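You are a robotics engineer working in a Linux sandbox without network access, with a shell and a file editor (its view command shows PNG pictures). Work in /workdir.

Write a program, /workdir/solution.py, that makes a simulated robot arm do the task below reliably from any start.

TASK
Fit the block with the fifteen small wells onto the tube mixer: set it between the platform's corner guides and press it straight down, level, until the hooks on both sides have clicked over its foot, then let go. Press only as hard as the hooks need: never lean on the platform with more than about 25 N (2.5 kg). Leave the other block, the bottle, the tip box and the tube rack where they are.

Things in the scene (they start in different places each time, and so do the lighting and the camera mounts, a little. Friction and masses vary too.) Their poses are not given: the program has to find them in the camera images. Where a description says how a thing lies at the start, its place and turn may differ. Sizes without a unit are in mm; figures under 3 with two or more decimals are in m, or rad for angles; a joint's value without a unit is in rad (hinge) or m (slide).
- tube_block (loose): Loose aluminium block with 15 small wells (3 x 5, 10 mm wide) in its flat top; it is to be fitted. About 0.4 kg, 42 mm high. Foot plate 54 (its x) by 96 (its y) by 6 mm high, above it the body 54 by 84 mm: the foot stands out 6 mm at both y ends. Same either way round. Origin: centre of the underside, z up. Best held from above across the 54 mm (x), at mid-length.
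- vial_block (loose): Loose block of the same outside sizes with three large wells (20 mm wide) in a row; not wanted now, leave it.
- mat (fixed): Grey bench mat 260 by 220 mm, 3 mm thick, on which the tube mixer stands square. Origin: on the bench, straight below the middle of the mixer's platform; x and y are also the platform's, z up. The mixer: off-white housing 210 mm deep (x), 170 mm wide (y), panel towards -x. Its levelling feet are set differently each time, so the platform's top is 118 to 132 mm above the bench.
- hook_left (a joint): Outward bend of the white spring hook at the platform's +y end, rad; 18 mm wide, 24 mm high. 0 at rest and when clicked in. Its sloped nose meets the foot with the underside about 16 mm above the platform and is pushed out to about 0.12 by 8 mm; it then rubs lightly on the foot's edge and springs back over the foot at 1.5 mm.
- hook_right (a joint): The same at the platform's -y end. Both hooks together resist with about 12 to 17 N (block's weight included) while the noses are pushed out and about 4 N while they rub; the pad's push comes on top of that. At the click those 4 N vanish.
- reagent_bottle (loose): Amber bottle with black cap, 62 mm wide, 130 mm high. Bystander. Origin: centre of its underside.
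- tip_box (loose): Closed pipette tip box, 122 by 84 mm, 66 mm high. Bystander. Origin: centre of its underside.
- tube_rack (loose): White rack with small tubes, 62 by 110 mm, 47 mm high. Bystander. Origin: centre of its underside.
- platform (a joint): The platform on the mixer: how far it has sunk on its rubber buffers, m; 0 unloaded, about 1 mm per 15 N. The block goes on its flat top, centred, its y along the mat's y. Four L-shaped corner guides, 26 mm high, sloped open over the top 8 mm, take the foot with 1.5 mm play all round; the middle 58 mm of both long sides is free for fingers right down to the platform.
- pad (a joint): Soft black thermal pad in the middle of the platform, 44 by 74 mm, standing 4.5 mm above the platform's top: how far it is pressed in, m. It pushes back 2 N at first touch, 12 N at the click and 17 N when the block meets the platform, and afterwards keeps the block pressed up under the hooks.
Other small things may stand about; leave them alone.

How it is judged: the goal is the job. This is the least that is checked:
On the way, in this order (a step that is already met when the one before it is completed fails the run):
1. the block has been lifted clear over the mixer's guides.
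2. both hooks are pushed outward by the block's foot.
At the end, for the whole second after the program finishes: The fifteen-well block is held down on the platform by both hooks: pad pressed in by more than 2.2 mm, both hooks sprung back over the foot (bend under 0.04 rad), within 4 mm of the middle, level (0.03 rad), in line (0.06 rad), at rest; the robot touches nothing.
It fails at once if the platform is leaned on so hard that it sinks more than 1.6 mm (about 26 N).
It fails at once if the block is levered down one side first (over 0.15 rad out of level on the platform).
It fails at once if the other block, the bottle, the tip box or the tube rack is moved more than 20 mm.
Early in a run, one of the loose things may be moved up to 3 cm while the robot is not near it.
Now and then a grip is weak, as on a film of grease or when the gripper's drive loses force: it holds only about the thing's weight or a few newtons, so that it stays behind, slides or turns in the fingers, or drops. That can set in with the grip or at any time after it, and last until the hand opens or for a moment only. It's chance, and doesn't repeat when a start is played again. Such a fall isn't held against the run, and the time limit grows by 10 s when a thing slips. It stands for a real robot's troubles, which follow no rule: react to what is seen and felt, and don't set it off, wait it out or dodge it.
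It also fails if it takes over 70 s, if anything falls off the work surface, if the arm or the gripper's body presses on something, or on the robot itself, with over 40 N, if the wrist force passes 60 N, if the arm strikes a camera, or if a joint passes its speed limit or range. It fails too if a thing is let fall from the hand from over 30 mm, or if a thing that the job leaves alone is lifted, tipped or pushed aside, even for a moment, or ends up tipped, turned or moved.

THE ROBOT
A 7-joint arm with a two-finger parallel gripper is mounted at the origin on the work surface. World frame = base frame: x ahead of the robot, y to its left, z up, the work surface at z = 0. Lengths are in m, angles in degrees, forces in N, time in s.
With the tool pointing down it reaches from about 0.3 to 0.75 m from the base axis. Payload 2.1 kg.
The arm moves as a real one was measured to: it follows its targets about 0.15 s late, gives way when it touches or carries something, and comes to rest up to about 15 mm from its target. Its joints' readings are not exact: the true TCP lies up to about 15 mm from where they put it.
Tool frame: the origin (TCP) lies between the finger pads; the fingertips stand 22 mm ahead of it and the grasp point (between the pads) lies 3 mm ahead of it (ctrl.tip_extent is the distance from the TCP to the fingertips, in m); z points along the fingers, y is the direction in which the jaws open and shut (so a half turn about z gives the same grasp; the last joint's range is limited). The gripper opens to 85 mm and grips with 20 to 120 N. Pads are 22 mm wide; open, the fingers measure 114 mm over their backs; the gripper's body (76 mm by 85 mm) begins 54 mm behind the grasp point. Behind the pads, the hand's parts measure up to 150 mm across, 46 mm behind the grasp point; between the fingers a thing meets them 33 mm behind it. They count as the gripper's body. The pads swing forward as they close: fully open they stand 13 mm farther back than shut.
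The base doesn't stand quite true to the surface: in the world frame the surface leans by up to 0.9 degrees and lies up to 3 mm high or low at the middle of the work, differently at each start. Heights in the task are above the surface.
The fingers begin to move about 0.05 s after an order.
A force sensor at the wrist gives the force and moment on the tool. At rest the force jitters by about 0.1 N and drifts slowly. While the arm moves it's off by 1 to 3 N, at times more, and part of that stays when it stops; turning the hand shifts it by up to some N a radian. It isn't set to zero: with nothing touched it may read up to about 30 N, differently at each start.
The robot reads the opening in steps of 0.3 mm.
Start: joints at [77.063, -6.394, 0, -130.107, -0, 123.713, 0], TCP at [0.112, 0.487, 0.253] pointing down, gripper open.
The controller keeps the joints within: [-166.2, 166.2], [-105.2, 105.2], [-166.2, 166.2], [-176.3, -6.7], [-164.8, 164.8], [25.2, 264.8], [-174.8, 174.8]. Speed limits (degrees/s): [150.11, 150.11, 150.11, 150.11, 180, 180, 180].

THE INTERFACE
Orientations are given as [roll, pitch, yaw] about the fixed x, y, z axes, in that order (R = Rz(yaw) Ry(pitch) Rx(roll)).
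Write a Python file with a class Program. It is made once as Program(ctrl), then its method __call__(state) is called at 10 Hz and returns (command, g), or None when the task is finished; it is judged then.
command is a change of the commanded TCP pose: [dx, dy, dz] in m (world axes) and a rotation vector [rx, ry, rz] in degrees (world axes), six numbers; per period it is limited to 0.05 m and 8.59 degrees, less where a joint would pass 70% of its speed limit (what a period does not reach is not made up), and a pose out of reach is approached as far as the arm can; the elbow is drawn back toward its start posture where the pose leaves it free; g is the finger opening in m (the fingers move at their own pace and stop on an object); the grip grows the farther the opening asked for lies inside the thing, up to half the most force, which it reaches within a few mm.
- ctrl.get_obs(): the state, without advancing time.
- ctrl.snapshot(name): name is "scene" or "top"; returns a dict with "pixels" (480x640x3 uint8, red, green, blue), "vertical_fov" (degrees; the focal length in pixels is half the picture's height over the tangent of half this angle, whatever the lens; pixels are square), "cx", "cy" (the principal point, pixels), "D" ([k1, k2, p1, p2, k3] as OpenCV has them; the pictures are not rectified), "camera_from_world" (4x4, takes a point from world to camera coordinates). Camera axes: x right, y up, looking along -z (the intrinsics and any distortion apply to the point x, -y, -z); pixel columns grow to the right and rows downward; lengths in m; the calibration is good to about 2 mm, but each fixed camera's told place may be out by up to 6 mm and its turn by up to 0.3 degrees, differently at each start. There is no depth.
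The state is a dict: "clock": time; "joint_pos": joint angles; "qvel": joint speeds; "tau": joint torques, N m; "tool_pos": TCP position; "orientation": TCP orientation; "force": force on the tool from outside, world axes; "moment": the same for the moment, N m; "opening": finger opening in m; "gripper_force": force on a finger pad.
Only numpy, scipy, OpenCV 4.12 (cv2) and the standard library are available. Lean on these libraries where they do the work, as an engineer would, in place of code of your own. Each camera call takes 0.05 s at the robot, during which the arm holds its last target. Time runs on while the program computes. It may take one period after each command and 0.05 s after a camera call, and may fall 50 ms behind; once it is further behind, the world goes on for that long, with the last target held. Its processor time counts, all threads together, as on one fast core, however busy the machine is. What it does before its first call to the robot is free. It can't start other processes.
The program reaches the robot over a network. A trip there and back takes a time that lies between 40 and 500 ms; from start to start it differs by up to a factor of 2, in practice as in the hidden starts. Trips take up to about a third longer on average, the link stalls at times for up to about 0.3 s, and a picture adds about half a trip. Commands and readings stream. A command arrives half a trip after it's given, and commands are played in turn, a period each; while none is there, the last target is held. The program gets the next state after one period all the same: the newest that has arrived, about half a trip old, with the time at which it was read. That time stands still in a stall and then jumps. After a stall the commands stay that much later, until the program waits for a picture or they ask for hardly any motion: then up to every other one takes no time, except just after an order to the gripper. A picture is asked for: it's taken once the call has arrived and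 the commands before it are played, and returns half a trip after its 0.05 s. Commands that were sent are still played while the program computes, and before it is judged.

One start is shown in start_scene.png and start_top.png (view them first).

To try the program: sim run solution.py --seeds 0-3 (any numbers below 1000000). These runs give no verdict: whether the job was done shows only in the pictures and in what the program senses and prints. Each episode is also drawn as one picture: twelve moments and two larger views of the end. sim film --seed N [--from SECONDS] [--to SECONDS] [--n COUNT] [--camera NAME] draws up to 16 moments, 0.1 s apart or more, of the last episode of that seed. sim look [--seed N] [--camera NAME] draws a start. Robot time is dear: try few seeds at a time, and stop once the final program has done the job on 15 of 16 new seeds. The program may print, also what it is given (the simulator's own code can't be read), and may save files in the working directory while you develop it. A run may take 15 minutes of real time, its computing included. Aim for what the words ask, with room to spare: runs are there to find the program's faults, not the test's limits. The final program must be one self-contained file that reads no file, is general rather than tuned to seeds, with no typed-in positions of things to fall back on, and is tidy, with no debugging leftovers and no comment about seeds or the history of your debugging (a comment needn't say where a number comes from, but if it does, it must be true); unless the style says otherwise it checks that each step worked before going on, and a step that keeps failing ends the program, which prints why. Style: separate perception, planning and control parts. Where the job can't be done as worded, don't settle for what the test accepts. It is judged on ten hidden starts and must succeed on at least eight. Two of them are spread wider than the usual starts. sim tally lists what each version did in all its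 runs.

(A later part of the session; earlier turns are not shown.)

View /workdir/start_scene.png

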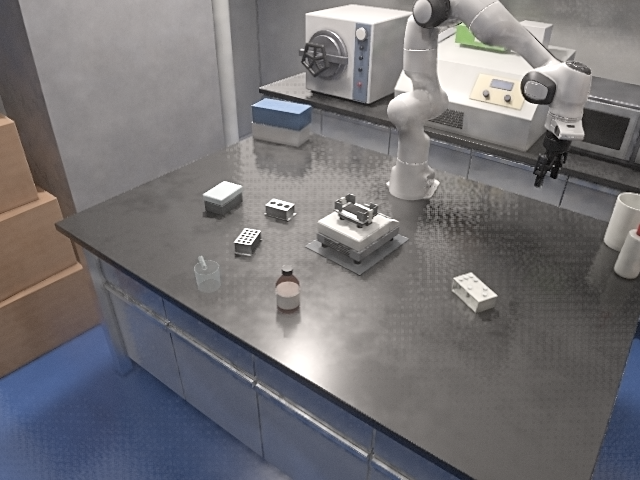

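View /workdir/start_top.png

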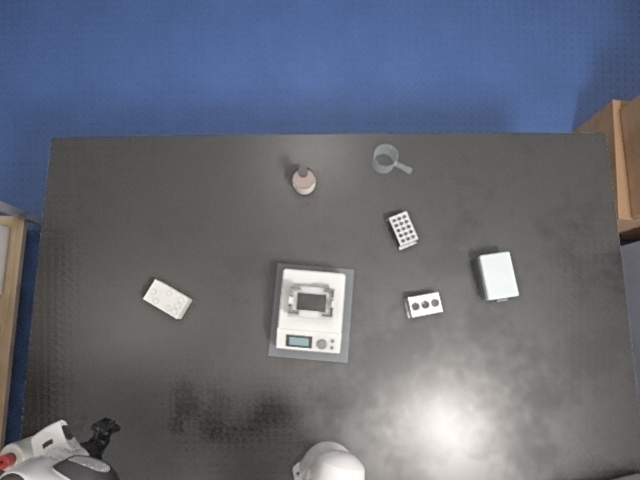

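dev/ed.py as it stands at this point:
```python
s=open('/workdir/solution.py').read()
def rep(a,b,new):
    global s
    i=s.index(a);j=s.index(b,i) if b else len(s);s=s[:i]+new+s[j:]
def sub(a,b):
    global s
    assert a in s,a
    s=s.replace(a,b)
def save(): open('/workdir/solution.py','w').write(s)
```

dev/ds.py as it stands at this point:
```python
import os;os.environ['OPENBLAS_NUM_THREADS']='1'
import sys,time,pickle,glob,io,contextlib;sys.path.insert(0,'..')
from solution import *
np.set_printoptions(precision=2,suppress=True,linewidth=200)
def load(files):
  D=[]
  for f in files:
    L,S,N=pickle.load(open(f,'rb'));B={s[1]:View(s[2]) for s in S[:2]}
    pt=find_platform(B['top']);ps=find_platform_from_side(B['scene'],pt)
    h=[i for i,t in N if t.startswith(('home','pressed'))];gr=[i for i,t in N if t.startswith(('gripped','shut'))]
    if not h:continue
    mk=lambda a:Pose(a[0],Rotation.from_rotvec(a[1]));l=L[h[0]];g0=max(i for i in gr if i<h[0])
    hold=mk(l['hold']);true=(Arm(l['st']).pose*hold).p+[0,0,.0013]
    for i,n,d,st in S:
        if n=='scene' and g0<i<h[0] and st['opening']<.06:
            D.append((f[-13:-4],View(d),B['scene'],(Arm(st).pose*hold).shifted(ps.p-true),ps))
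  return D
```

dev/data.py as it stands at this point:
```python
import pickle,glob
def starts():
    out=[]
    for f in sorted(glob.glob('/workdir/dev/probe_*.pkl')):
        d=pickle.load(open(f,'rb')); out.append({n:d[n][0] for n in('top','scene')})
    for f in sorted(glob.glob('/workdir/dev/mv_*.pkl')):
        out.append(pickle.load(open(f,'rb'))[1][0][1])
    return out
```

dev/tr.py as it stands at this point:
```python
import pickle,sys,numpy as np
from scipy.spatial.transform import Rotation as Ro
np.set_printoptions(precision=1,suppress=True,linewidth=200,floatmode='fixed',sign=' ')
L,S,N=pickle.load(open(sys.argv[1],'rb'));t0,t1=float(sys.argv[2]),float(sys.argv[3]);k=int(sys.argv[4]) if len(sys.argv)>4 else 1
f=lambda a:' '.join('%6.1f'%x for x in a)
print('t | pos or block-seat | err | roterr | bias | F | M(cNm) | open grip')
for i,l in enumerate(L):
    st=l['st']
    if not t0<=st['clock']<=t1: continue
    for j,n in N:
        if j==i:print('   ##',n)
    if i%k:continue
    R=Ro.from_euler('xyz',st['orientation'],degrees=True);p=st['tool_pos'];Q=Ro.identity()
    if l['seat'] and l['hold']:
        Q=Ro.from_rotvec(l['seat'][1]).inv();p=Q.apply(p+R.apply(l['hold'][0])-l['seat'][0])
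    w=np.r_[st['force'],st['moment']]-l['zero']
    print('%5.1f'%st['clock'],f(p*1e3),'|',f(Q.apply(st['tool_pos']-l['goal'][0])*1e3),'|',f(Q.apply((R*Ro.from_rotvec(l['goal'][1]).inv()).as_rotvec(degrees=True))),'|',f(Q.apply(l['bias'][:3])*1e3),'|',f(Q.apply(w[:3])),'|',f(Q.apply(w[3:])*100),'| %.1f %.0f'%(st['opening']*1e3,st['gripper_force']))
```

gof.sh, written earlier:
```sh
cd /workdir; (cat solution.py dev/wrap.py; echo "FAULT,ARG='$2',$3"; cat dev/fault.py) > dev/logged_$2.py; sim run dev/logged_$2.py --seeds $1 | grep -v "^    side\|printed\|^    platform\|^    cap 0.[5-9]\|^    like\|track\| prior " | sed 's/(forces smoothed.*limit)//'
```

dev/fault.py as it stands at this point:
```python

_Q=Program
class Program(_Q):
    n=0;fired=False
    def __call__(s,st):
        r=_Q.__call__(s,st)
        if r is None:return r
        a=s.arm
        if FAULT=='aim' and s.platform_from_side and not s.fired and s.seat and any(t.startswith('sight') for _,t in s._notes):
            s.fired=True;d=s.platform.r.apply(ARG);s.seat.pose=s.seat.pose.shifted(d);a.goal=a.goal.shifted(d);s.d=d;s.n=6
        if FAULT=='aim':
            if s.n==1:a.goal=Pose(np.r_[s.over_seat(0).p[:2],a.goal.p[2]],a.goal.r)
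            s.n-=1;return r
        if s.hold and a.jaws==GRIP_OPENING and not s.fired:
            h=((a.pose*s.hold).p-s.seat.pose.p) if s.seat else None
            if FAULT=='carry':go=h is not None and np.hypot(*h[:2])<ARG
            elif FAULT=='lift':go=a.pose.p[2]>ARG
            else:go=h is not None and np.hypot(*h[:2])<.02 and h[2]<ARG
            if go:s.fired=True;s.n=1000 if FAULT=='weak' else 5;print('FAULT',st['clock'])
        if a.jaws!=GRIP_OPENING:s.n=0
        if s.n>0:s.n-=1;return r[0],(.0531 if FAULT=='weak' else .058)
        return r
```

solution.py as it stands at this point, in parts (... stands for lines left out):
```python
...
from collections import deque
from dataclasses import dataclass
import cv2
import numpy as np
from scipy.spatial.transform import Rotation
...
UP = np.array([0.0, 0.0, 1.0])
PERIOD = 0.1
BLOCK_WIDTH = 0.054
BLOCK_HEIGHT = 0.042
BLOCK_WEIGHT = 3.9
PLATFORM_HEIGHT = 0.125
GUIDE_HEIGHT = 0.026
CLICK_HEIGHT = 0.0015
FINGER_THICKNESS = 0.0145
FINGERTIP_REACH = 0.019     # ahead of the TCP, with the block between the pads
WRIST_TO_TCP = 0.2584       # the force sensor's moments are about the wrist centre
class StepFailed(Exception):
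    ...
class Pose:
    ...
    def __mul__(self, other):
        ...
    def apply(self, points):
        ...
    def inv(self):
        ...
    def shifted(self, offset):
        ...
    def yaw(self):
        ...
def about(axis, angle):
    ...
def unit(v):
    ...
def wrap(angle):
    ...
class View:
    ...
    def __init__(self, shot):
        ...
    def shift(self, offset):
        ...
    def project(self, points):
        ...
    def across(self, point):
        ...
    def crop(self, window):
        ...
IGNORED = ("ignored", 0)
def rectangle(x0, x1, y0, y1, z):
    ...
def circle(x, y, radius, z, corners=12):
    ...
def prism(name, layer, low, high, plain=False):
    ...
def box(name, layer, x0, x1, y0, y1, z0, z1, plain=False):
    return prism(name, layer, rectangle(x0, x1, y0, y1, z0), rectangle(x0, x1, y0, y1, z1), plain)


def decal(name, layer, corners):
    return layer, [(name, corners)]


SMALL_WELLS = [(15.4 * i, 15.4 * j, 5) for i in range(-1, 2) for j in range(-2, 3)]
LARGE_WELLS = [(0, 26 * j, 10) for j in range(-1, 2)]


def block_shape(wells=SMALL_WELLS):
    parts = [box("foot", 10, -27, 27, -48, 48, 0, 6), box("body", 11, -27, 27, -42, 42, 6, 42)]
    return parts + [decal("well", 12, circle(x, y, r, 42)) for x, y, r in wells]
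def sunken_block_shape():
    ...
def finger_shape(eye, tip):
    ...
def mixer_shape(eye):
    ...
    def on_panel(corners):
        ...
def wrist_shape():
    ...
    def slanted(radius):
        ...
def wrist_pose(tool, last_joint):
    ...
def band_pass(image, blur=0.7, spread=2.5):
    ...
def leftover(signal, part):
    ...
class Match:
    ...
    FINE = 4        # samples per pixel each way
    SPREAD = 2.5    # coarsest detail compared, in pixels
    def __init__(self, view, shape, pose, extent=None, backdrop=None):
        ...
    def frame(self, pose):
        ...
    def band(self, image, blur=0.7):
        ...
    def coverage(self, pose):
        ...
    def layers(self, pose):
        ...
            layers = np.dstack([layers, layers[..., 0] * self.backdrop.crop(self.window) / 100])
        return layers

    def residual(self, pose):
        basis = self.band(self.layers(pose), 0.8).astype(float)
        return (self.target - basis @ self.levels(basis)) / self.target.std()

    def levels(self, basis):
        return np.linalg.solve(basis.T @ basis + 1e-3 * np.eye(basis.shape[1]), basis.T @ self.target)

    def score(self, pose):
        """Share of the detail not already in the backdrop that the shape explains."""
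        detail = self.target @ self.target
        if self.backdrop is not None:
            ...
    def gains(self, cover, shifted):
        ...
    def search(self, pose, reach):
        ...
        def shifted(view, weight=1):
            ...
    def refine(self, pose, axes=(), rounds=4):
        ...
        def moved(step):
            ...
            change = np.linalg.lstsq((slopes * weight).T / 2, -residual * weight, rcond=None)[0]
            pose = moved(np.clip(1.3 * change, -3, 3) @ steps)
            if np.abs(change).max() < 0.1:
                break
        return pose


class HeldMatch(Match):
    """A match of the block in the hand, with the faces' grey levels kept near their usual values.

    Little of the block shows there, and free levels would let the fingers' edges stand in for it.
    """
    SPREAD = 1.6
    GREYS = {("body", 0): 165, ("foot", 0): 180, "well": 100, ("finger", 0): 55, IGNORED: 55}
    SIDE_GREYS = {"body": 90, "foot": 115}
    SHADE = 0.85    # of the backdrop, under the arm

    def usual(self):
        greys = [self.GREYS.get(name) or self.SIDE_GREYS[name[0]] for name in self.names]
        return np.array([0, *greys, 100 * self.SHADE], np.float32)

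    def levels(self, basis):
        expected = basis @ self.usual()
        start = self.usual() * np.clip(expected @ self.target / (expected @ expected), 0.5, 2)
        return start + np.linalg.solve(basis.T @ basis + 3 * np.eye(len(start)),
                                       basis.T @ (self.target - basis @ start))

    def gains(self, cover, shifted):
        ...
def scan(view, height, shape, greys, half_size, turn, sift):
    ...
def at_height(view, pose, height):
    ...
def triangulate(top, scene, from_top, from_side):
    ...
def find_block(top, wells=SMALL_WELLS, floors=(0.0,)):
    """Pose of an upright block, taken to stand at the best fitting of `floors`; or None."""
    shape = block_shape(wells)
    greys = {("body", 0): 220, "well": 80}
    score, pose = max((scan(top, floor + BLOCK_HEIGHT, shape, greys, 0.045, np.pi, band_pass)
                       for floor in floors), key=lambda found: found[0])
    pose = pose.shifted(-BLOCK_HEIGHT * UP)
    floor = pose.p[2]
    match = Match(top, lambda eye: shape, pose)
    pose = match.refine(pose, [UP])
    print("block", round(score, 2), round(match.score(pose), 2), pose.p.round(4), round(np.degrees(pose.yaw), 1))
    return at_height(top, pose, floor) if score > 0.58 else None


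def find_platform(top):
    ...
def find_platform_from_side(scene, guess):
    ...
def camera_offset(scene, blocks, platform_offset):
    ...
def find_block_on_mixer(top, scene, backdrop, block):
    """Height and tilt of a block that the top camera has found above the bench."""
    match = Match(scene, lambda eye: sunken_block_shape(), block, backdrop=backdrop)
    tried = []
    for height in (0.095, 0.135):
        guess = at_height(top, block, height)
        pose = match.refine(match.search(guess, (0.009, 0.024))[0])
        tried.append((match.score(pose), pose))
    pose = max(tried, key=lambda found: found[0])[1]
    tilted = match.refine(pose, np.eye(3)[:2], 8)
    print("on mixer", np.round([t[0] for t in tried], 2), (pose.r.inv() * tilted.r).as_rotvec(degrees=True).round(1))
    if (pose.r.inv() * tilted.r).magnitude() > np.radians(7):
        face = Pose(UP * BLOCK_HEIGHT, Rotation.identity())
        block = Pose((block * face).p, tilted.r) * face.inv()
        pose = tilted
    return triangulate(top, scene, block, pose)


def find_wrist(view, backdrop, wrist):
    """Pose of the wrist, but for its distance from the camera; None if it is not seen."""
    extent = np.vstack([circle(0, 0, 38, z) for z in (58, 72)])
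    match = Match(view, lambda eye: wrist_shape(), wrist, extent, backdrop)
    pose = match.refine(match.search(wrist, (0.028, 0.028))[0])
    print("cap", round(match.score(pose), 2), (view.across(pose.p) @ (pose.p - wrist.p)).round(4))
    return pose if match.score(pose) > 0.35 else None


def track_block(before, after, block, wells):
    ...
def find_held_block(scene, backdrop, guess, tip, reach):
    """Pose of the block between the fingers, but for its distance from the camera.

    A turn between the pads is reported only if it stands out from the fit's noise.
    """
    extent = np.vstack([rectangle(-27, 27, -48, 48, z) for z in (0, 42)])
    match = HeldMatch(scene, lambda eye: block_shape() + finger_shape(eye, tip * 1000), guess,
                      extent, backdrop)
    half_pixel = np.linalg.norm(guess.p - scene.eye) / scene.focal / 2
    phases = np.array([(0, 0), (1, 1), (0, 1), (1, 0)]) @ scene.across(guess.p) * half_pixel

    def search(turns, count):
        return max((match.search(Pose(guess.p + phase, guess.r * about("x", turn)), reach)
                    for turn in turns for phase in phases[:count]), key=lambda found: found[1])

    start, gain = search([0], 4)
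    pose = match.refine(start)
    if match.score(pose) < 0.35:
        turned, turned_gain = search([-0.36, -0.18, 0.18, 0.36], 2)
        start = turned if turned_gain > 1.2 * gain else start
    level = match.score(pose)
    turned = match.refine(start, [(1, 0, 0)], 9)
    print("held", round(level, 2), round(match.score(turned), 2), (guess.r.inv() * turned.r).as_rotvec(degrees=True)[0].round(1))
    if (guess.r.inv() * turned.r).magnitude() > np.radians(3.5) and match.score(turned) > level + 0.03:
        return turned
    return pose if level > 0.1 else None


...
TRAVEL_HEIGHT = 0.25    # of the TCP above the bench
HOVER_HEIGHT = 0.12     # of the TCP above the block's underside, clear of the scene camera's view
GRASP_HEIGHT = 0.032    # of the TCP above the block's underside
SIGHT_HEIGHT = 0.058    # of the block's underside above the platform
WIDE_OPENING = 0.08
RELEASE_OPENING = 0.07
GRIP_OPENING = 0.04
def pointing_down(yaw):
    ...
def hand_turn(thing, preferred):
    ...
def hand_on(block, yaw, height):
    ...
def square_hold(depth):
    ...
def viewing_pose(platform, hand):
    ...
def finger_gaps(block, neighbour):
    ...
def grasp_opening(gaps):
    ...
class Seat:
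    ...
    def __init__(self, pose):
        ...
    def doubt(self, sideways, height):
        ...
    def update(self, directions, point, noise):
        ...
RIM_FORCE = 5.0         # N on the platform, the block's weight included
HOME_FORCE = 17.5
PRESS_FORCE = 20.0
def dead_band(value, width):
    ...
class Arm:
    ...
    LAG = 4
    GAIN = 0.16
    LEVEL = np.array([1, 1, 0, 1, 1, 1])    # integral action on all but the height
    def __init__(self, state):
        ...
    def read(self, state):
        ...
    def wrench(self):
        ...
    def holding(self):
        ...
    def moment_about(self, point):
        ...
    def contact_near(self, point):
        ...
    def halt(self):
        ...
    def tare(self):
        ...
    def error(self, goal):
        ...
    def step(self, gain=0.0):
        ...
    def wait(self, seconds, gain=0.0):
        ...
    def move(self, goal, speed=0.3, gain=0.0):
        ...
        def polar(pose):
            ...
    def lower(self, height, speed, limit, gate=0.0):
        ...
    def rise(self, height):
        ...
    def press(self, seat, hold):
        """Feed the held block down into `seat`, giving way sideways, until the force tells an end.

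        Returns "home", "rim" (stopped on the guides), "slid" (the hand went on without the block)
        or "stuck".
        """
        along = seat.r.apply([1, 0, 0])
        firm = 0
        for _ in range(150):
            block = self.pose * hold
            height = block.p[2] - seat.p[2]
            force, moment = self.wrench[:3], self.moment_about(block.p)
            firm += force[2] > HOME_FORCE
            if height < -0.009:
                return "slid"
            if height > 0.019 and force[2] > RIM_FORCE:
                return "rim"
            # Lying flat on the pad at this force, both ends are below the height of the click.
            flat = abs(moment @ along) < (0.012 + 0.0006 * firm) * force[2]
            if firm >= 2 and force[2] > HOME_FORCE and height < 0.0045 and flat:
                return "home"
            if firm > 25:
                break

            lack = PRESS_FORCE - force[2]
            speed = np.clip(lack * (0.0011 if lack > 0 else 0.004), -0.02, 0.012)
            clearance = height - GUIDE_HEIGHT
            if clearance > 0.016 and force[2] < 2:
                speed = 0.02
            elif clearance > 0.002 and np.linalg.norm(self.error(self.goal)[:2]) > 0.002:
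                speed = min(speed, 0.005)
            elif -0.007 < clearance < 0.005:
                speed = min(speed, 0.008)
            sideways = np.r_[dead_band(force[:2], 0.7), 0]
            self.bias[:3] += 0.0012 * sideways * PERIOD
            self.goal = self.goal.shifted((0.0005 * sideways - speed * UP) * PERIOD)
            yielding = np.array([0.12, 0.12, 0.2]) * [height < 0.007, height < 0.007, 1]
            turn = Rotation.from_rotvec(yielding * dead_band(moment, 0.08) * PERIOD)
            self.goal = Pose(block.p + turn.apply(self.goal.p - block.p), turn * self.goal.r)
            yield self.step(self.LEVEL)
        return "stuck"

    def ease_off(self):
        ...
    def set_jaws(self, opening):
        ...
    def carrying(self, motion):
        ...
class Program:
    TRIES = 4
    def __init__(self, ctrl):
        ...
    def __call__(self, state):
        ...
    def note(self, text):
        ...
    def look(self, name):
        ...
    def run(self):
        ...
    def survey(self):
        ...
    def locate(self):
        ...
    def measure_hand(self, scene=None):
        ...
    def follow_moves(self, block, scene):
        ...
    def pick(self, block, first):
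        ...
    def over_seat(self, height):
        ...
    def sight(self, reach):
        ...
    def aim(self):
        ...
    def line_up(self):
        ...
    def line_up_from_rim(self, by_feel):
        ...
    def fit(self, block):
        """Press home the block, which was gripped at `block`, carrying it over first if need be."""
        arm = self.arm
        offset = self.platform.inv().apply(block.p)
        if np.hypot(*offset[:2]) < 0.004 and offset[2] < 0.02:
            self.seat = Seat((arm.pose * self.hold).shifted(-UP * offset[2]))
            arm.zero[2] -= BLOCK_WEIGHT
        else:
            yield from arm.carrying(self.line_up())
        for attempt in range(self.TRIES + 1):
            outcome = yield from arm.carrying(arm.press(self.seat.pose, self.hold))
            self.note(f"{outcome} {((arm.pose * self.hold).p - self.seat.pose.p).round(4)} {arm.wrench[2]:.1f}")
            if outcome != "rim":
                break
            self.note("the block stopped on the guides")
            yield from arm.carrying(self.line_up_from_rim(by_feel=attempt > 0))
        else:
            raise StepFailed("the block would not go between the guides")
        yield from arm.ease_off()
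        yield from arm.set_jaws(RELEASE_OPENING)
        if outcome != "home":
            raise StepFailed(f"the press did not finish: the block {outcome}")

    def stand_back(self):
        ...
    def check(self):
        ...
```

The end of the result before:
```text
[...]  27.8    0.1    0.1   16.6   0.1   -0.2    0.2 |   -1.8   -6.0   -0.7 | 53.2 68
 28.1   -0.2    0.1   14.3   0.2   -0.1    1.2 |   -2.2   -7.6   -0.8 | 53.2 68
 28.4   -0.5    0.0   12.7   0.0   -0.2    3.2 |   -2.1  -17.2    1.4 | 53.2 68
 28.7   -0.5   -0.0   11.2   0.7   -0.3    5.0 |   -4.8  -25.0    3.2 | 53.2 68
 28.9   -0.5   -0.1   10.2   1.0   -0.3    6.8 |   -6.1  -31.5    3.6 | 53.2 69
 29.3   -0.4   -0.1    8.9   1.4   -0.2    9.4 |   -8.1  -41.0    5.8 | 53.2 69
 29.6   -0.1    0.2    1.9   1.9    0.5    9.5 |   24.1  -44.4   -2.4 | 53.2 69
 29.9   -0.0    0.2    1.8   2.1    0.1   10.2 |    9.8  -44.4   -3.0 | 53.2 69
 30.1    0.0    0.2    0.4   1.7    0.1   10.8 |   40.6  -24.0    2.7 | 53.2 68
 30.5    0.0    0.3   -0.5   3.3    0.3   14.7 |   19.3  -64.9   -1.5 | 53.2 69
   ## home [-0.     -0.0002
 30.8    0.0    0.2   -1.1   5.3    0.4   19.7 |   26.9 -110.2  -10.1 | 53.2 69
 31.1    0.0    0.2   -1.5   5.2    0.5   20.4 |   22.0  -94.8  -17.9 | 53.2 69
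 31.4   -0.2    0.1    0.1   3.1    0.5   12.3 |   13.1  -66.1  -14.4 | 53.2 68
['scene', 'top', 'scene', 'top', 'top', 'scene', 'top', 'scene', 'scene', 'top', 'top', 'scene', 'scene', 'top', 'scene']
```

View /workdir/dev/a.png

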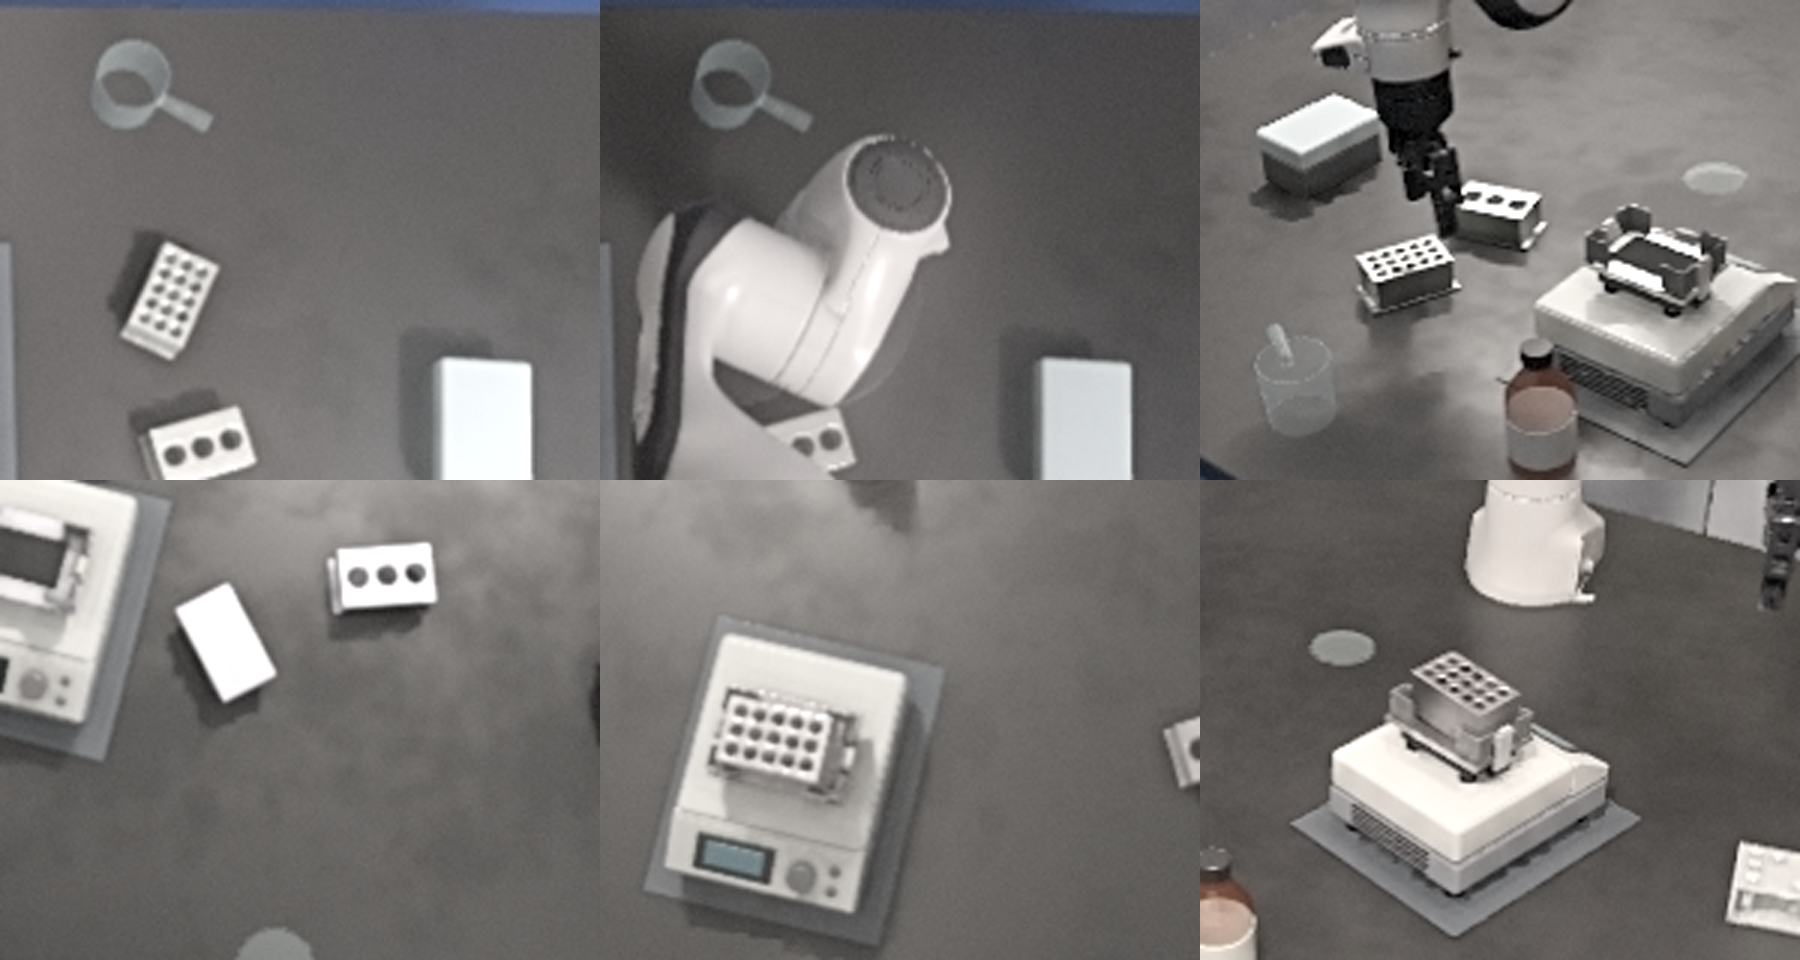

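```bash
cd /workdir/dev; python3 - <<'E'
from ed import *
rep("class HeldMatch","    def levels(self, basis):\n        expected",'''class GuidedMatch(Match):
    """A match against a backdrop, with the faces' grey levels kept near their usual values.

    It is for things seen amid the arm's own clutter, whose edges would otherwise stand in for them.
    """
    SPREAD = 1.6
    GREYS = {("body", 0): 165, ("foot", 0): 180, "body": 90, "foot": 115, "well": 100,
             "finger": 55, "ignored": 55, "wrist": 215, "cap": 85}
    SHADE = 0.85    # of the backdrop, under the arm

    def usual(self):
        greys = [self.GREYS.get(name) or self.GREYS[name[0]] for name in self.names]
        return np.array([0, *greys, 100 * self.SHADE], np.float32)

''')
sub("HeldMatch(scene, lambda eye: block_shape() + finger_shape(eye, tip * 1000), guess,\n                      extent","GuidedMatch(scene, lambda eye: block_shape() + finger_shape(eye, tip * 1000), guess,\n                        extent")
sub("match = Match(view, lambda eye: wrist_shape()","match = GuidedMatch(view, lambda eye: wrist_shape()")
sub("np.eye(3)[:2], 8)","np.eye(3)[:2], 14)")
sub("magnitude() > np.radians(7)","magnitude() > np.radians(4)")
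sub('''        along = seat.r.apply([1, 0, 0])
        firm = 0
''','''        along = seat.r.apply([1, 0, 0])
        askew = (seat.r * (self.goal.r * hold.r).inv()).as_rotvec()
        firm = 0
''')
sub('''            turn = Rotation.from_rotvec(yielding * dead_band(moment, 0.08) * PERIOD)
''','''            righting = np.clip(askew, -0.005, 0.005)
            askew = askew - righting
            turn = Rotation.from_rotvec(righting + yielding * dead_band(moment, 0.08) * PERIOD)
''')
sub('''        if np.hypot(*offset[:2]) < 0.004 and offset[2] < 0.02:
            self.seat = Seat((arm.pose * self.hold).shifted(-UP * offset[2]))
''','''        if np.hypot(*offset[:2]) < 0.012 and offset[2] < 0.02:
            held = arm.pose * self.hold     # it stands between the guides, perhaps under one hook
            self.seat = Seat(Pose(held.p - UP * offset[2], about("z", held.yaw)))
''')
save()
E
cat > e5.py <<'E'
from ds import *
import re
class C:
    def snapshot(s,n):return s.d[n]
    def get_obs(s):return s.st
def job(f):
    L,S,N=pickle.load(open(f,'rb'));c=C();c.st=L[0]['st'];c.d={s[1]:s[2] for s in S[:2]};p=Program(c);p.arm=Arm(c.st);o=io.StringIO()
    with contextlib.redirect_stdout(io.StringIO()):b=p.survey()
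    out=[]
    for i,n,d,st in S[2:]:
        t=st['tool_pos']
        if (t[2]<.16 and t[1]<0) or (n=='top' and st['opening']<.06):
            c.d={n:d};c.st=st;v=p.look(n);w=wrist_pose(Arm(st).pose,np.radians(st['joint_pos'][6]));o=io.StringIO()
            with contextlib.redirect_stdout(o):find_wrist(v,getattr(p,n),w)
            x=[float(z) for z in re.findall(r'-?\d+\.\d*',o.getvalue())];out.append('%s %.2f %5.1f %5.1f'%(n[0],x[0],x[1]*1e3,x[2]*1e3))
    if '217002668' in f:
        c.d={'scene':S[2][2]};track_block(p.scene,p.look('scene'),b,SMALL_WELLS)
    return f[-13:-4]+' '+' | '.join(out[:4])
np.set_printoptions(precision=4)
from multiprocessing import Pool
print('\n'.join(Pool(4).map(job,sorted(glob.glob('old/*')+glob.glob('runs/*')))))
E
python3 e5.py
```

```text
like -0.16 0.83
track 0.31 [ 0.629  -0.2292  0.    ] [ 0.6292 -0.2297  0.    ] -1.5
215451766 t 0.64 -10.4  -4.0 | s 0.60   1.4   2.1 | t 0.76  -9.2  -4.2 | s 0.50   1.0   2.5
215452905 t 0.76  -6.9  -0.1 | s 0.59   5.2  -4.0 | t 0.80  -6.2  -0.4 | s 0.62   5.2  -3.4
215918718 s 0.67   6.1  -1.2 | s 0.68   6.1  -2.0 | t 0.74  -7.6   1.9 | t 0.61  -5.2   9.2
215918757 s 0.67  11.6  -1.7 | s 0.66  10.6  -2.0 | t 0.65  -9.3   3.6 | t 0.51  -6.9   5.6
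215918768 s 0.61   6.0   2.1 | s 0.56   6.4   1.1 | t 0.71  -8.2   3.6 | t 0.59  -5.2   8.3
215920579 s 0.56  10.8   3.1 | s 0.54   8.5   2.7 | t 0.58  -9.3   6.2 | t 0.60  -6.9   6.7
216180677 s 0.52   8.2   2.1 | t 0.56  -9.6   5.8 | t 0.63  -7.7   8.3
216210010 s 0.66   7.4  -0.5 | t 0.68  -8.1   2.4 | t 0.59  -5.0   4.8
216211018 s 0.30   7.4  -2.4 | t 0.74  -8.6   5.0 | t 0.65  -4.9  12.6
216212851 s 0.43   7.0  -0.4 | t 0.50  -5.8   0.6 | t 0.62  -1.8   6.1
216239161 s 0.59  10.4   4.0 | t 0.42 -12.1   1.7 | t 0.72  -5.4   7.2
216264563 s 0.55   3.5   5.1 | t 0.79 -11.1  -3.8 | t 0.60  -7.7   0.3 | s 0.55   2.9   5.1
216761084 s 0.56   3.5   5.1 | t 0.78 -11.3  -3.9 | t 0.62  -7.7   0.4
216810879 s 0.54   4.4  -0.1 | t 0.62  -4.8   6.8 | t 0.74  -3.7   8.7
216812087 s 0.53   9.7   3.2 | t 0.62 -13.9   1.7 | t 0.63 -11.5   8.9
216813407 s 0.61   7.4   3.0 | t 0.55 -10.9  -2.7 | t 0.55 -10.1   2.0
216848236 s 0.56   9.5  -2.7 | t 0.50 -10.0   1.0 | s 0.55   9.4  -2.8 | t 0.54 -10.0   0.9
216855348 s 0.65  17.4  -2.4 | t 0.59 -14.0   6.6 | t 0.79 -12.8  10.0
216859564 s 0.62   8.4   4.8 | t 0.61 -12.3  -0.1 | t 0.70  -8.4   4.9
216861148 s 0.57   8.6   3.5 | t 0.69 -14.7  -1.6 | t 0.63  -8.4   4.9
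217002668 s 0.41   2.8   1.4 | t 0.68  -4.5   0.5 | s 0.36   2.8   1.1 | t 0.69  -4.2   0.2
217086336 s 0.64   6.2   7.0 | t 0.80 -11.9  -3.3 | t 0.56 -10.4   1.9 | t 0.58 -10.9   1.8
217142296 s 0.67   6.1  -1.2 | t 0.65  -5.8   4.3 | t 0.48  -4.1   7.0
217178669 s 0.74   2.8   1.9 | t 0.61  -4.5   0.8
```

```bash
cd /workdir/dev; python3 - <<'E'
from ed import *
sub("match.score(pose) > 0.35 else None","match.score(pose) > 0.22 else None")
sub('''    pose = pose.shifted(-BLOCK_HEIGHT * UP)
    floor = pose.p[2]
    match = Match(top, lambda eye: shape, pose)
    pose = match.refine(pose, [UP])
''','''    if score < 0.58:
        return None
    pose = pose.shifted(-BLOCK_HEIGHT * UP)
    floor = pose.p[2]
    match = Match(top, lambda eye: shape, pose)
    pose = match.refine(pose, [UP])
    # The wells repeat, so the search may have ended a row or a column off.
    rivals = [pose.shifted(pose.r.apply([i, j, 0]) * WELL_PITCH / 1000)
              for i, j in ((0, 0), (-1, 0), (1, 0), (0, -1), (0, 1))]
    pose = match.refine(max(rivals, key=match.score), [UP])
''')
sub("return at_height(top, pose, floor) if score > 0.58 else None","return at_height(top, pose, floor)")
sub("SMALL_WELLS = [(15.4 * i, 15.4 * j, 5)","WELL_PITCH = 15.4\nSMALL_WELLS = [(WELL_PITCH * i, WELL_PITCH * j, 5)")
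save()
E
python3 - <<'E'
from ds import *
np.set_printoptions(precision=4)
from data import starts
import re
V=[s['top'] for s in starts()]
for f in sorted(glob.glob('old/*')+glob.glob('runs/*')):
    S=pickle.load(open(f,'rb'))[1];V+=[s[2] for s in S if s[1]=='top' and s[3]['opening']>.06 and s[3]['tool_pos'][2]>.2]
o=io.StringIO()
with contextlib.redirect_stdout(o):
    n=sum(find_block(View(v),floors=(0,.125)) is None for v in V)
l=o.getvalue().splitlines();print(len(V),n);print('\n'.join(sorted(l,key=lambda x:x.split()[2])[:5]+sorted(l)[:4]));print([x for x in l if ' 0.64' in x])
E
mv runs/* old/; sed -i "s/(.0531 if FAULT/(.057 if FAULT/" fault.py; bash gof.sh 20 weak 0.016; bash gof.sh 21 drop 0.045;  bash gof.sh 24 lift 0.12; bash gof.sh 25 drop 0.05
```

```text
83 4
block 0.73 0.63 [0.6229 0.0738 0.125 ] -15.2
block 0.8 0.64 [0.5326 0.2791 0.1248] -15.5
block 0.76 0.65 [0.4264 0.3043 0.1248] 10.1
block 0.82 0.68 [0.4106 0.3025 0.125 ] -10.6
block 0.85 0.7 [0.4321 0.2283 0.1251] -16.9
block 0.73 0.63 [0.6229 0.0738 0.125 ] -15.2
block 0.73 0.91 [ 0.6032 -0.1889 -0.0001] -57.9
block 0.73 0.92 [ 0.6032 -0.1889 -0.0001] -58.0
block 0.76 0.65 [0.4264 0.3043 0.1248] 10.1
['block 0.84 0.88 [ 0.6452 -0.2072  0.    ] 0.9', 'block 0.8 0.64 [0.5326 0.2791 0.1248] -15.5', 'block 0.79 0.9 [ 0.6463 -0.2113 -0.0001] 64.8', 'block 0.85 0.88 [ 0.6454 -0.235   0.0001] 64.9']
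seed 20: ran (46.98 s, 1.43 s of it while the program computed)
  peaks : {'wrist_N': 16.01, 'joint_speed': 0.54}
    block 0.79 0.9 [ 0.6463 -0.2113 -0.0001] 64.8
    block 0.83 0.91 [ 0.5043 -0.2333  0.0001] 15.5
    cap 0.42 [-0.0011  0.0009]
      6.3 s: hand [ 0.0001  0.004  -0.0022] 0.08 [0.973 0.973]
     10.8 s: gripped
    held 0.58 0.59 1.1
     15.7 s: sight [-0.0003 -0.0024] [0.5969 0.044  0.1174]
    FAULT 19.375
     22.0 s: slid [ 0.0003 -0.0002 -0.009 ] 8.3
     23.4 s: the press did not finish: the block slid
    block 0.87 0.76 [0.5929 0.0468 0.1251] -0.4
    on mixer [0.58 0.56] [4.8 0.3 0. ]
    cap 0.49 [-0.0001 -0.0024]
     31.6 s: hand [-0.0028  0.0053 -0.0005] 0.08 [1. 1.]
     37.9 s: gripped
     40.8 s: home [ 0.0002 -0.0019  0.0014] 19.4
    block 0.82 0.8 [0.5916 0.0488 0.1248] 0.8
    on mixer [0.7  0.74] [-1.4 -0.  -0. ]
    check [0.0002 0.0009 0.0027]
     45.5 s: the block is fitted
    /workdir/dev/runs/217380383.pkl
seed 20 drawn, picture: /workdir/pics/film_46_20.png
1 run
seed 21: ran (54.25 s, 2.62 s of it while the program computed)
  peaks : {'wrist_N': 15.29, 'joint_speed': 0.25}
    block 0.76 0.86 [ 0.6695 -0.2591 -0.0003] 81.3
    block 0.83 0.9 [ 0.51   -0.1995 -0.0001] 14.9
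      7.0 s: hand [ 0.0046  0.0107 -0.0047] 0.08 [0.973 0.973]
     12.0 s: gripped
    held 0.36 0.37 -1.5
     18.1 s: sight [-0.0033 -0.0048] [0.5086 0.1827 0.1267]
    FAULT 19.3
     20.1 s: rim [0.0023 0.0019 0.0365] 5.4
     20.1 s: the block stopped on the guides
     20.2 s: the block has slipped out of the hand
    block 0.81 0.78 [0.508  0.1881 0.1251] -14.5
    on mixer [0.42 0.79] [1.6 0.7 0. ]
    cap 0.48 [-0.004  -0.0013]
     26.3 s: hand [-0.0015  0.0119 -0.0039] 0.08 [1. 1.]
     31.8 s: gripped
     33.5 s: slid [-0.0008 -0.0017 -0.0098] 6.8
     34.2 s: the press did not finish: the block slid
    block 0.79 0.78 [0.5084 0.1888 0.1252] -14.1
    on mixer [0.45 0.84] [-0.4  0.6 -0. ]
    cap 0.41 [-0.0041  0.0002]
     40.0 s: hand [-0.0015  0.0119 -0.0042] 0.08 [1. 1.]
     45.6 s: gripped
     47.8 s: home [-0.0003  0.     -0.0004] 17.9
    block 0.78 0.79 [0.5084 0.189  0.125 ] -14.3
    on mixer [0.43 0.85] [-0.4  0.7 -0. ]
    check [0.0027 0.0001 0.0021]
     52.8 s: the block is fitted
    /workdir/dev/runs/217495654.pkl
seed 21 drawn, picture: /workdir/pics/film_47_21.png
1 run
seed 24: ran (42.21 s, 1.53 s of it while the program computed)
  peaks : {'wrist_N': 15.61, 'joint_speed': 0.49}
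    block 0.82 0.89 [ 0.5991 -0.1926 -0.0001] 65.8
    block 0.8 0.91 [ 0.4866 -0.161   0.0001] -3.0
      6.0 s: hand [-0.0065  0.0177  0.001 ] 0.08 [0.973 0.973]
     10.7 s: gripped
    FAULT 12.2917
     13.3 s: the block has slipped out of the hand
    block 0.85 0.9 [ 0.5969 -0.2429 -0.    ] 60.2
    block 0.8 0.91 [ 0.4866 -0.161   0.0001] -2.9
     20.1 s: hand [-0.0064  0.018   0.0017] 0.08 [0.973 0.973]
     24.5 s: gripped
    held 0.45 0.45 0.0
     29.5 s: sight [ 0.0013 -0.0002] [0.4686 0.0289 0.131 ]
     36.3 s: home [-0.0013  0.0003 -0.0028] 18.9
    block 0.8 0.79 [0.459  0.0438 0.1249] 0.3
    on mixer [0.36 0.8 ] [-0.1  0.4 -0. ]
    check [ 0.0001 -0.0007  0.0006]
     40.8 s: the block is fitted
    /workdir/dev/runs/217564164.pkl
seed 24 drawn, picture: /workdir/pics/film_48_24.png
1 run
seed 25: ran (33.42 s, 2.05 s of it while the program computed)
  peaks : {'wrist_N': 15.46, 'joint_speed': 0.31}
    block 0.81 0.94 [ 0.5018 -0.2693 -0.0002] -80.7
    block 0.86 0.89 [ 0.3283 -0.3219 -0.0002] -12.9
    cap 0.38 [-0.0113  0.0035]
      6.1 s: hand [-0.0028  0.0112 -0.0026] 0.08 [0.973 0.973]
     10.8 s: gripped
    cap 0.48 [0.0026 0.0044]
    held 0.37 0.37 0.1
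     15.4 s: sight [-0.0012 -0.    ] [ 0.5292 -0.0386  0.1332]
    FAULT 16.25
     17.1 s: rim [ 0.0015 -0.0001  0.0393] 5.1
     17.1 s: the block stopped on the guides
    held 0.1 0.35 -9.7
     18.2 s: sight [0.0003 0.0122] [ 0.5303 -0.0432  0.1632]
     18.2 s: the block has turned in the hand; levelling it
    held 0.3 0.31 -0.0
     20.1 s: sight [0.0024 0.0011] [ 0.5313 -0.0452  0.1641]
     27.6 s: home [-0.0018 -0.0003 -0.0026] 18.7
    block 0.8 0.76 [ 0.5258 -0.0307  0.1251] -4.1
    on mixer [0.31 0.71] [-0.1  2.   0. ]
    check [0.0026 0.0007 0.0016]
     32.0 s: the block is fitted
    /workdir/dev/runs/217626014.pkl
seed 25 drawn, picture: /workdir/pics/film_49_25.png
1 run
```

```bash
cd /workdir/dev; python3 tr.py runs/217495654.pkl 31.2 34.4 1 | cut -c1-50,100-200; python3 tr.py runs/217495654.pkl 45.2 49 2 | cut -c1-50,100-200; python3 tr.py runs/217380383.pkl 37.5 42 2 | cut -c1-75,100-200
```

```text
t | pos or block-seat | err | roterr | bias | F | 
 31.2    0.4   -8.8   -4.3 |    0.2   -0.3    2.0  -0.1   -0.2   -0.2 |    0.8   -0.5   -1.0 | 80.0 0
 31.3    0.5   -8.7   -5.3 |    0.3   -0.2    1.1   0.1   -0.0   -0.0 |    1.5   -0.0   -1.5 | 80.0 0
 31.4    0.7   -8.6   -5.5 |    0.4   -0.1    0.9  -0.1    0.1    0.1 |    1.7   -0.5   -0.7 | 80.0 0
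 31.5    0.7   -8.6   -5.5 |    0.5   -0.0    0.9  -0.1    0.0   -0.1 |    1.7   -1.4   -2.6 | 76.6 0
 31.6    0.7   -8.6   -5.5 |    0.5   -0.0    0.9  -0.2    0.0    0.0 |    1.2    0.0   -1.3 | 61.4 0
 31.7   -1.8   -8.1   -5.7 |   -1.9    0.5    0.7  -4.1   -2.1    5.8 |  -92.7  111.8   -2.3 | 53.2 68
   ## gripped
 31.8    0.0    0.0    3.7 |   -1.6    0.4    2.0  -4.3   -1.1    9.0 |  -54.6  131.2   -2.6 | 53.2 68
 31.9   -0.0    0.0    3.7 |   -1.4    0.5    3.2  -4.4   -1.8    8.3 |  -45.0  109.1   56.2 | 53.2 67
 32.0   -0.1    0.0    3.6 |   -1.3    0.5    4.4  -2.9   -0.9    5.8 |  -16.7   63.5   43.1 | 53.6 28
 32.1   -0.1    0.0    3.6 |   -1.2    0.6    5.6  -2.9   -0.8    5.7 |  -16.6   59.9   41.6 | 53.6 26
 32.2   -0.1    0.0    3.6 |   -1.1    0.6    6.7  -2.0   -0.5    6.0 |   -8.1   44.0   40.4 | 53.6 26
 32.3   -0.1    0.0    3.5 |   -1.0    0.6    7.8  -2.2   -0.6    6.8 |  -10.0   45.0   38.3 | 53.6 26
 32.4   -0.1    0.1    3.1 |   -1.0    0.7    8.7  -1.7   -0.3    6.8 |   -6.0   40.0   37.7 | 53.6 26
 32.5   -0.1    0.4    1.9 |   -1.1    0.9    8.6  -1.5    0.1    6.4 |    1.5   32.5   37.8 | 53.6 26
 32.6   -0.1    0.4    1.3 |   -1.1    0.9    9.3  -0.8    0.3    6.0 |    6.3   32.6   35.4 | 53.6 26
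 32.7   -0.1    0.3    0.0 |   -1.2    0.7    9.2  -0.9    0.3    6.8 |   11.1   34.9   25.5 | 53.6 25
 32.8   -0.1    0.1   -0.8 |   -1.3    0.5    9.5  -0.8    0.3    6.9 |   11.6   39.3   13.4 | 53.6 25
 32.9   -0.1   -0.1   -1.8 |   -1.3    0.2    9.8  -1.2    0.4    6.8 |   15.1   45.6    0.4 | 53.6 26
 33.0   -0.1   -0.4   -3.1 |   -1.4   -0.1    9.7  -0.9    0.7    7.0 |   14.6   52.0  -10.7 | 53.6 27
 33.1   -0.1   -0.5   -4.3 |   -1.3   -0.2    9.6  -1.8    0.3    7.0 |   11.5   55.8  -23.3 | 53.6 28
 33.2   -0.2   -0.8   -5.3 |   -1.3   -0.5    9.9  -1.7    0.6    6.6 |   13.4   56.9  -31.9 | 53.9 27
 33.3   -0.2   -1.3   -7.0 |   -1.2   -0.9    9.3  -2.3    0.5    6.8 |    8.3   55.3  -40.2 | 53.9 26
 33.4   -0.3   -1.6   -8.2 |   -1.2   -1.1    9.4  -2.1    0.3    6.4 |    7.6   52.1  -41.2 | 53.9 26
   ## slid [-0.0008 -0.0017 -0.0098] 6.8
 33.5   -0.3   -1.8   -9.8 |   -1.2   -1.4    3.9  -2.4    0.2    6.8 |    3.5   53.2  -44.1 | 53.9 26
 33.6   -0.3   -2.0  -11.1 |   -1.2   -1.5    2.6  -2.2   -0.1    6.2 |    1.7   52.4  -44.9 | 53.9 26
 33.7   -0.4   -2.0  -12.1 |   -1.2   -1.5    1.5  -2.2   -0.0    6.4 |   -1.0   52.1  -45.0 | 53.9 26
 33.8   -0.4   -1.9  -13.2 |   -1.2   -1.4    0.5  -2.9   -0.0    7.4 |   -4.5   55.6  -43.8 | 53.9 27
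 33.9   -0.3   -1.9  -13.4 |   -1.1   -1.4    0.3  -0.2    0.1    4.0 |    2.0    4.3   -1.1 | 56.3 0
 34.0    0.9   -1.8  -13.2 |    0.0   -1.4    0.5  -0.1    0.6    4.0 |    1.5   -0.4   -1.4 | 69.8 0
 34.1    1.4   -2.1  -13.1 |    0.5   -1.6    0.6   0.0    0.3    4.0 |    0.1   -0.5   -1.6 | 69.8 0
   ## the press did not finish: the block slid
 34.2    1.4   -2.1  -13.1 |    0.5   -1.7   -1.4   0.0    0.2    4.0 |    0.4   -0.0   -1.1 | 69.8 0
 34.3    1.4   -2.1  -13.1 |    0.5   -1.6   -6.5   0.1    0.1    4.0 |    0.2    0.3   -0.8 | 69.8 0
t | pos or block-seat | err | roterr | bias | F | 
 45.3    2.6    0.7    2.4 |    0.5   -0.0    0.9   0.1   -0.1   -0.0 |    3.2    0.7    0.3 | 61.4 0
 45.5   -0.2    0.8    3.6 |   -2.2    0.1    2.1  -2.6    0.9    2.8 |   37.6   93.8    3.8 | 52.9 67
   ## gripped
 45.7    0.0   -0.0    2.1 |   -2.1    0.2    4.5  -2.6    0.2    6.7 |   13.9   85.5    3.9 | 52.9 67
 45.9    0.0   -0.0    2.1 |   -1.9    0.3    6.9  -2.5    0.2    6.7 |   15.2   84.6    4.9 | 52.9 67
 46.1   -0.0   -0.0    2.1 |   -1.7    0.3    9.2  -2.5    0.7    7.0 |   27.1   81.8    4.5 | 52.9 67
 46.3   -0.0   -0.0    1.8 |   -1.6    0.2   11.3  -3.3    0.8    9.6 |   24.6  107.7    2.3 | 52.9 68
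 46.5   -0.0   -0.0    1.6 |   -1.3    0.2   13.0  -3.9    0.5   12.0 |   17.8  128.4    1.8 | 52.9 68
 46.7   -0.1   -0.0    1.0 |   -1.2    0.2   13.9  -4.0    0.5   13.7 |   17.6  135.1    2.3 | 52.9 68
 46.9   -0.1   -0.0    0.6 |   -0.9    0.1   14.8  -4.2    0.5   14.7 |   17.5  139.6    2.2 | 52.9 68
 47.1   -0.1   -0.0    0.3 |   -0.7    0.1   15.4  -4.0    0.8   15.5 |   25.4  136.7    1.7 | 52.9 68
 47.3   -0.2   -0.0    0.1 |   -0.6   -0.0   16.1  -3.6    0.8   16.1 |   24.0  131.9    3.3 | 52.9 68
 47.5   -0.2   -0.1   -0.2 |   -0.4   -0.1   16.6  -3.2    0.8   17.1 |   22.2  116.7   14.9 | 52.9 68
 47.7   -0.3   -0.1   -0.3 |   -0.2   -0.2   17.0  -2.9    0.8   17.6 |   19.9   99.1   24.9 | 52.9 69
   ## home [-0.0003  0.     -0.0004] 17.9
 47.9   -0.3   -0.1   -0.4 |   -0.3   -0.2    6.1  -2.5    0.5   18.5 |   15.9   89.4   36.6 | 52.9 69
 48.1   -0.4   -0.1   -0.5 |   -0.3   -0.2    1.3  -2.3    0.3   18.8 |    8.5   79.5   36.3 | 52.9 69
 48.3   -0.1    0.1   -0.1 |   -0.0   -0.0   -2.4  -5.3   -1.8   15.9 |  -51.8  170.8   38.8 | 52.9 69
 48.5   -0.1    0.2    1.0 |   -0.0    0.0   -4.5  -4.5   -1.0   12.4 |  -42.3  150.3   37.1 | 52.9 68
 48.7   -0.0    0.2    1.9 |    0.0    0.1   -5.6  -3.5   -0.5    8.9 |  -32.4  122.5   35.2 | 52.9 68
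 48.9    0.0    0.2    2.2 |    0.1    0.1   -5.3  -3.1   -0.2    6.1 |  -20.5  102.6   35.9 | 52.9 67
t | pos or block-seat | err | roterr | bias | F | M(cNm) | open grip
 37.7    0.7   -1.4    8.1 |   -0.8   -0.2    0.3 |   -0.1    0.0   -0.0 |  -0.2   -0.1    0.2 |   -0.3    2.5    0.9 | 65.1 0
   ## gripped
 37.9    0.0    0.0   10.0 |    1.1    0.1    1.6 |    0.4    0.2   -0.0 |  -0.9    0.1    6.5 |    2.5   24.9    4.1 | 53.2 68
 38.1   -0.0    0.0   10.0 |    1.1   -0.2    4.0 |    1.0    0.2   -0.0 |  -1.0    0.0    6.6 |   -3.1   25.3    5.3 | 53.2 68
 38.3    0.0    0.1   10.0 |    1.1   -0.5    6.3 |    1.6    0.2   -0.0 |  -1.2   -0.3    6.5 |  -13.9   26.5    5.6 | 53.2 68
 38.5   -0.0    0.1    9.8 |    1.2   -0.6    8.5 |    2.1    0.2   -0.0 |  -1.6   -1.5    7.9 |  -35.4   39.1    6.1 | 53.2 68
 38.7   -0.1    0.1    9.2 |    1.2   -0.6   10.3 |    2.6    0.1    0.1 |  -1.5   -1.7    9.5 |  -34.6   45.2   -3.5 | 53.2 68
 38.9    0.0   -0.5    7.9 |    1.2   -1.0   11.1 |    2.7   -0.1    0.7 |  -1.2   -2.0   10.6 |  -29.1   33.4   -1.4 | 53.2 68
 39.1   -0.0   -1.0    7.1 |    1.3   -1.2   12.1 |    2.5   -0.2    1.2 |  -2.0   -2.7   12.4 |  -31.7   45.5   -5.7 | 53.2 68
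 39.3   -0.0   -1.3    5.1 |    1.1   -0.9   12.3 |    2.0   -0.4    1.3 |  -0.8   -2.1   11.8 |  -70.8   14.9   -5.5 | 53.2 68
 39.5    0.1   -1.3    4.7 |    1.1   -0.5   13.6 |    1.7   -0.6    1.2 |   0.4   -1.9   11.6 |  -66.7   -3.4   -1.1 | 53.2 68
 39.7    0.2   -1.5    3.8 |    1.2   -0.1   14.5 |    0.9   -0.7    0.9 |   0.4   -1.5   12.6 |  -63.0  -11.9    1.8 | 53.2 69
 39.9    0.2   -1.6    2.6 |    1.1    0.3   14.6 |    0.2   -1.0    0.6 |   0.8   -1.4   14.7 |  -52.7    1.3   15.6 | 53.2 69
 40.1    0.2   -1.7    2.5 |    1.0    0.5   15.6 |   -0.2   -1.3    0.2 |   1.0   -1.1   14.9 |  -30.3   -3.9   17.6 | 53.2 69
 40.3    0.1   -1.8    2.1 |    0.6    0.6   16.2 |   -0.5   -1.6   -0.3 |   2.3   -1.1   15.8 |  -18.7  -36.5   16.6 | 53.2 69
 40.5    0.1   -1.8    1.8 |    0.4    0.6   16.7 |   -0.7   -2.0   -0.5 |   2.0   -0.7   16.7 |   -7.2  -27.7   16.3 | 53.2 69
 40.7    0.2   -1.8    1.5 |    0.4    0.6   16.7 |   -0.9   -2.4   -0.7 |  -0.6   -0.6   18.5 |    0.6   45.8   18.5 | 53.2 69
   ## home [ 0.0002 -0.0019  0.0014] 19.4
 40.9    0.2   -1.9    1.4 |    0.5    0.6    5.8 |   -1.0   -2.2   -0.7 |  -1.4   -0.2   19.3 |   11.8   57.7   19.6 | 53.2 69
 41.1    0.2   -2.1    1.4 |    0.8    0.4    0.9 |   -1.0   -1.6   -0.8 |  -2.7    0.4   19.9 |   19.7   45.5   18.3 | 53.2 70
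 41.3    0.2   -2.2    3.6 |    1.1    0.3    0.1 |   -1.1   -1.1   -0.8 |  -0.6    0.9   10.3 |   37.9   -7.3   15.3 | 53.2 69
 41.5    0.3   -2.3    3.9 |    1.2    0.3   -0.8 |   -1.1   -1.0   -0.8 |  -0.1    1.1    7.8 |   40.8  -21.6   15.3 | 53.2 68
 41.7    0.3   -2.3    4.1 |    1.3    0.3   -0.5 |   -1.1   -1.0   -0.8 |   0.3    1.2    5.2 |   42.7  -35.0   14.5 | 53.2 68
 41.9   -1.7   -3.0    3.0 |   -0.4   -0.4   -1.7 |   -1.2   -0.5   -0.8 |   0.1   -0.1    3.9 |   12.7   -3.2    0.4 | 69.2 0
```

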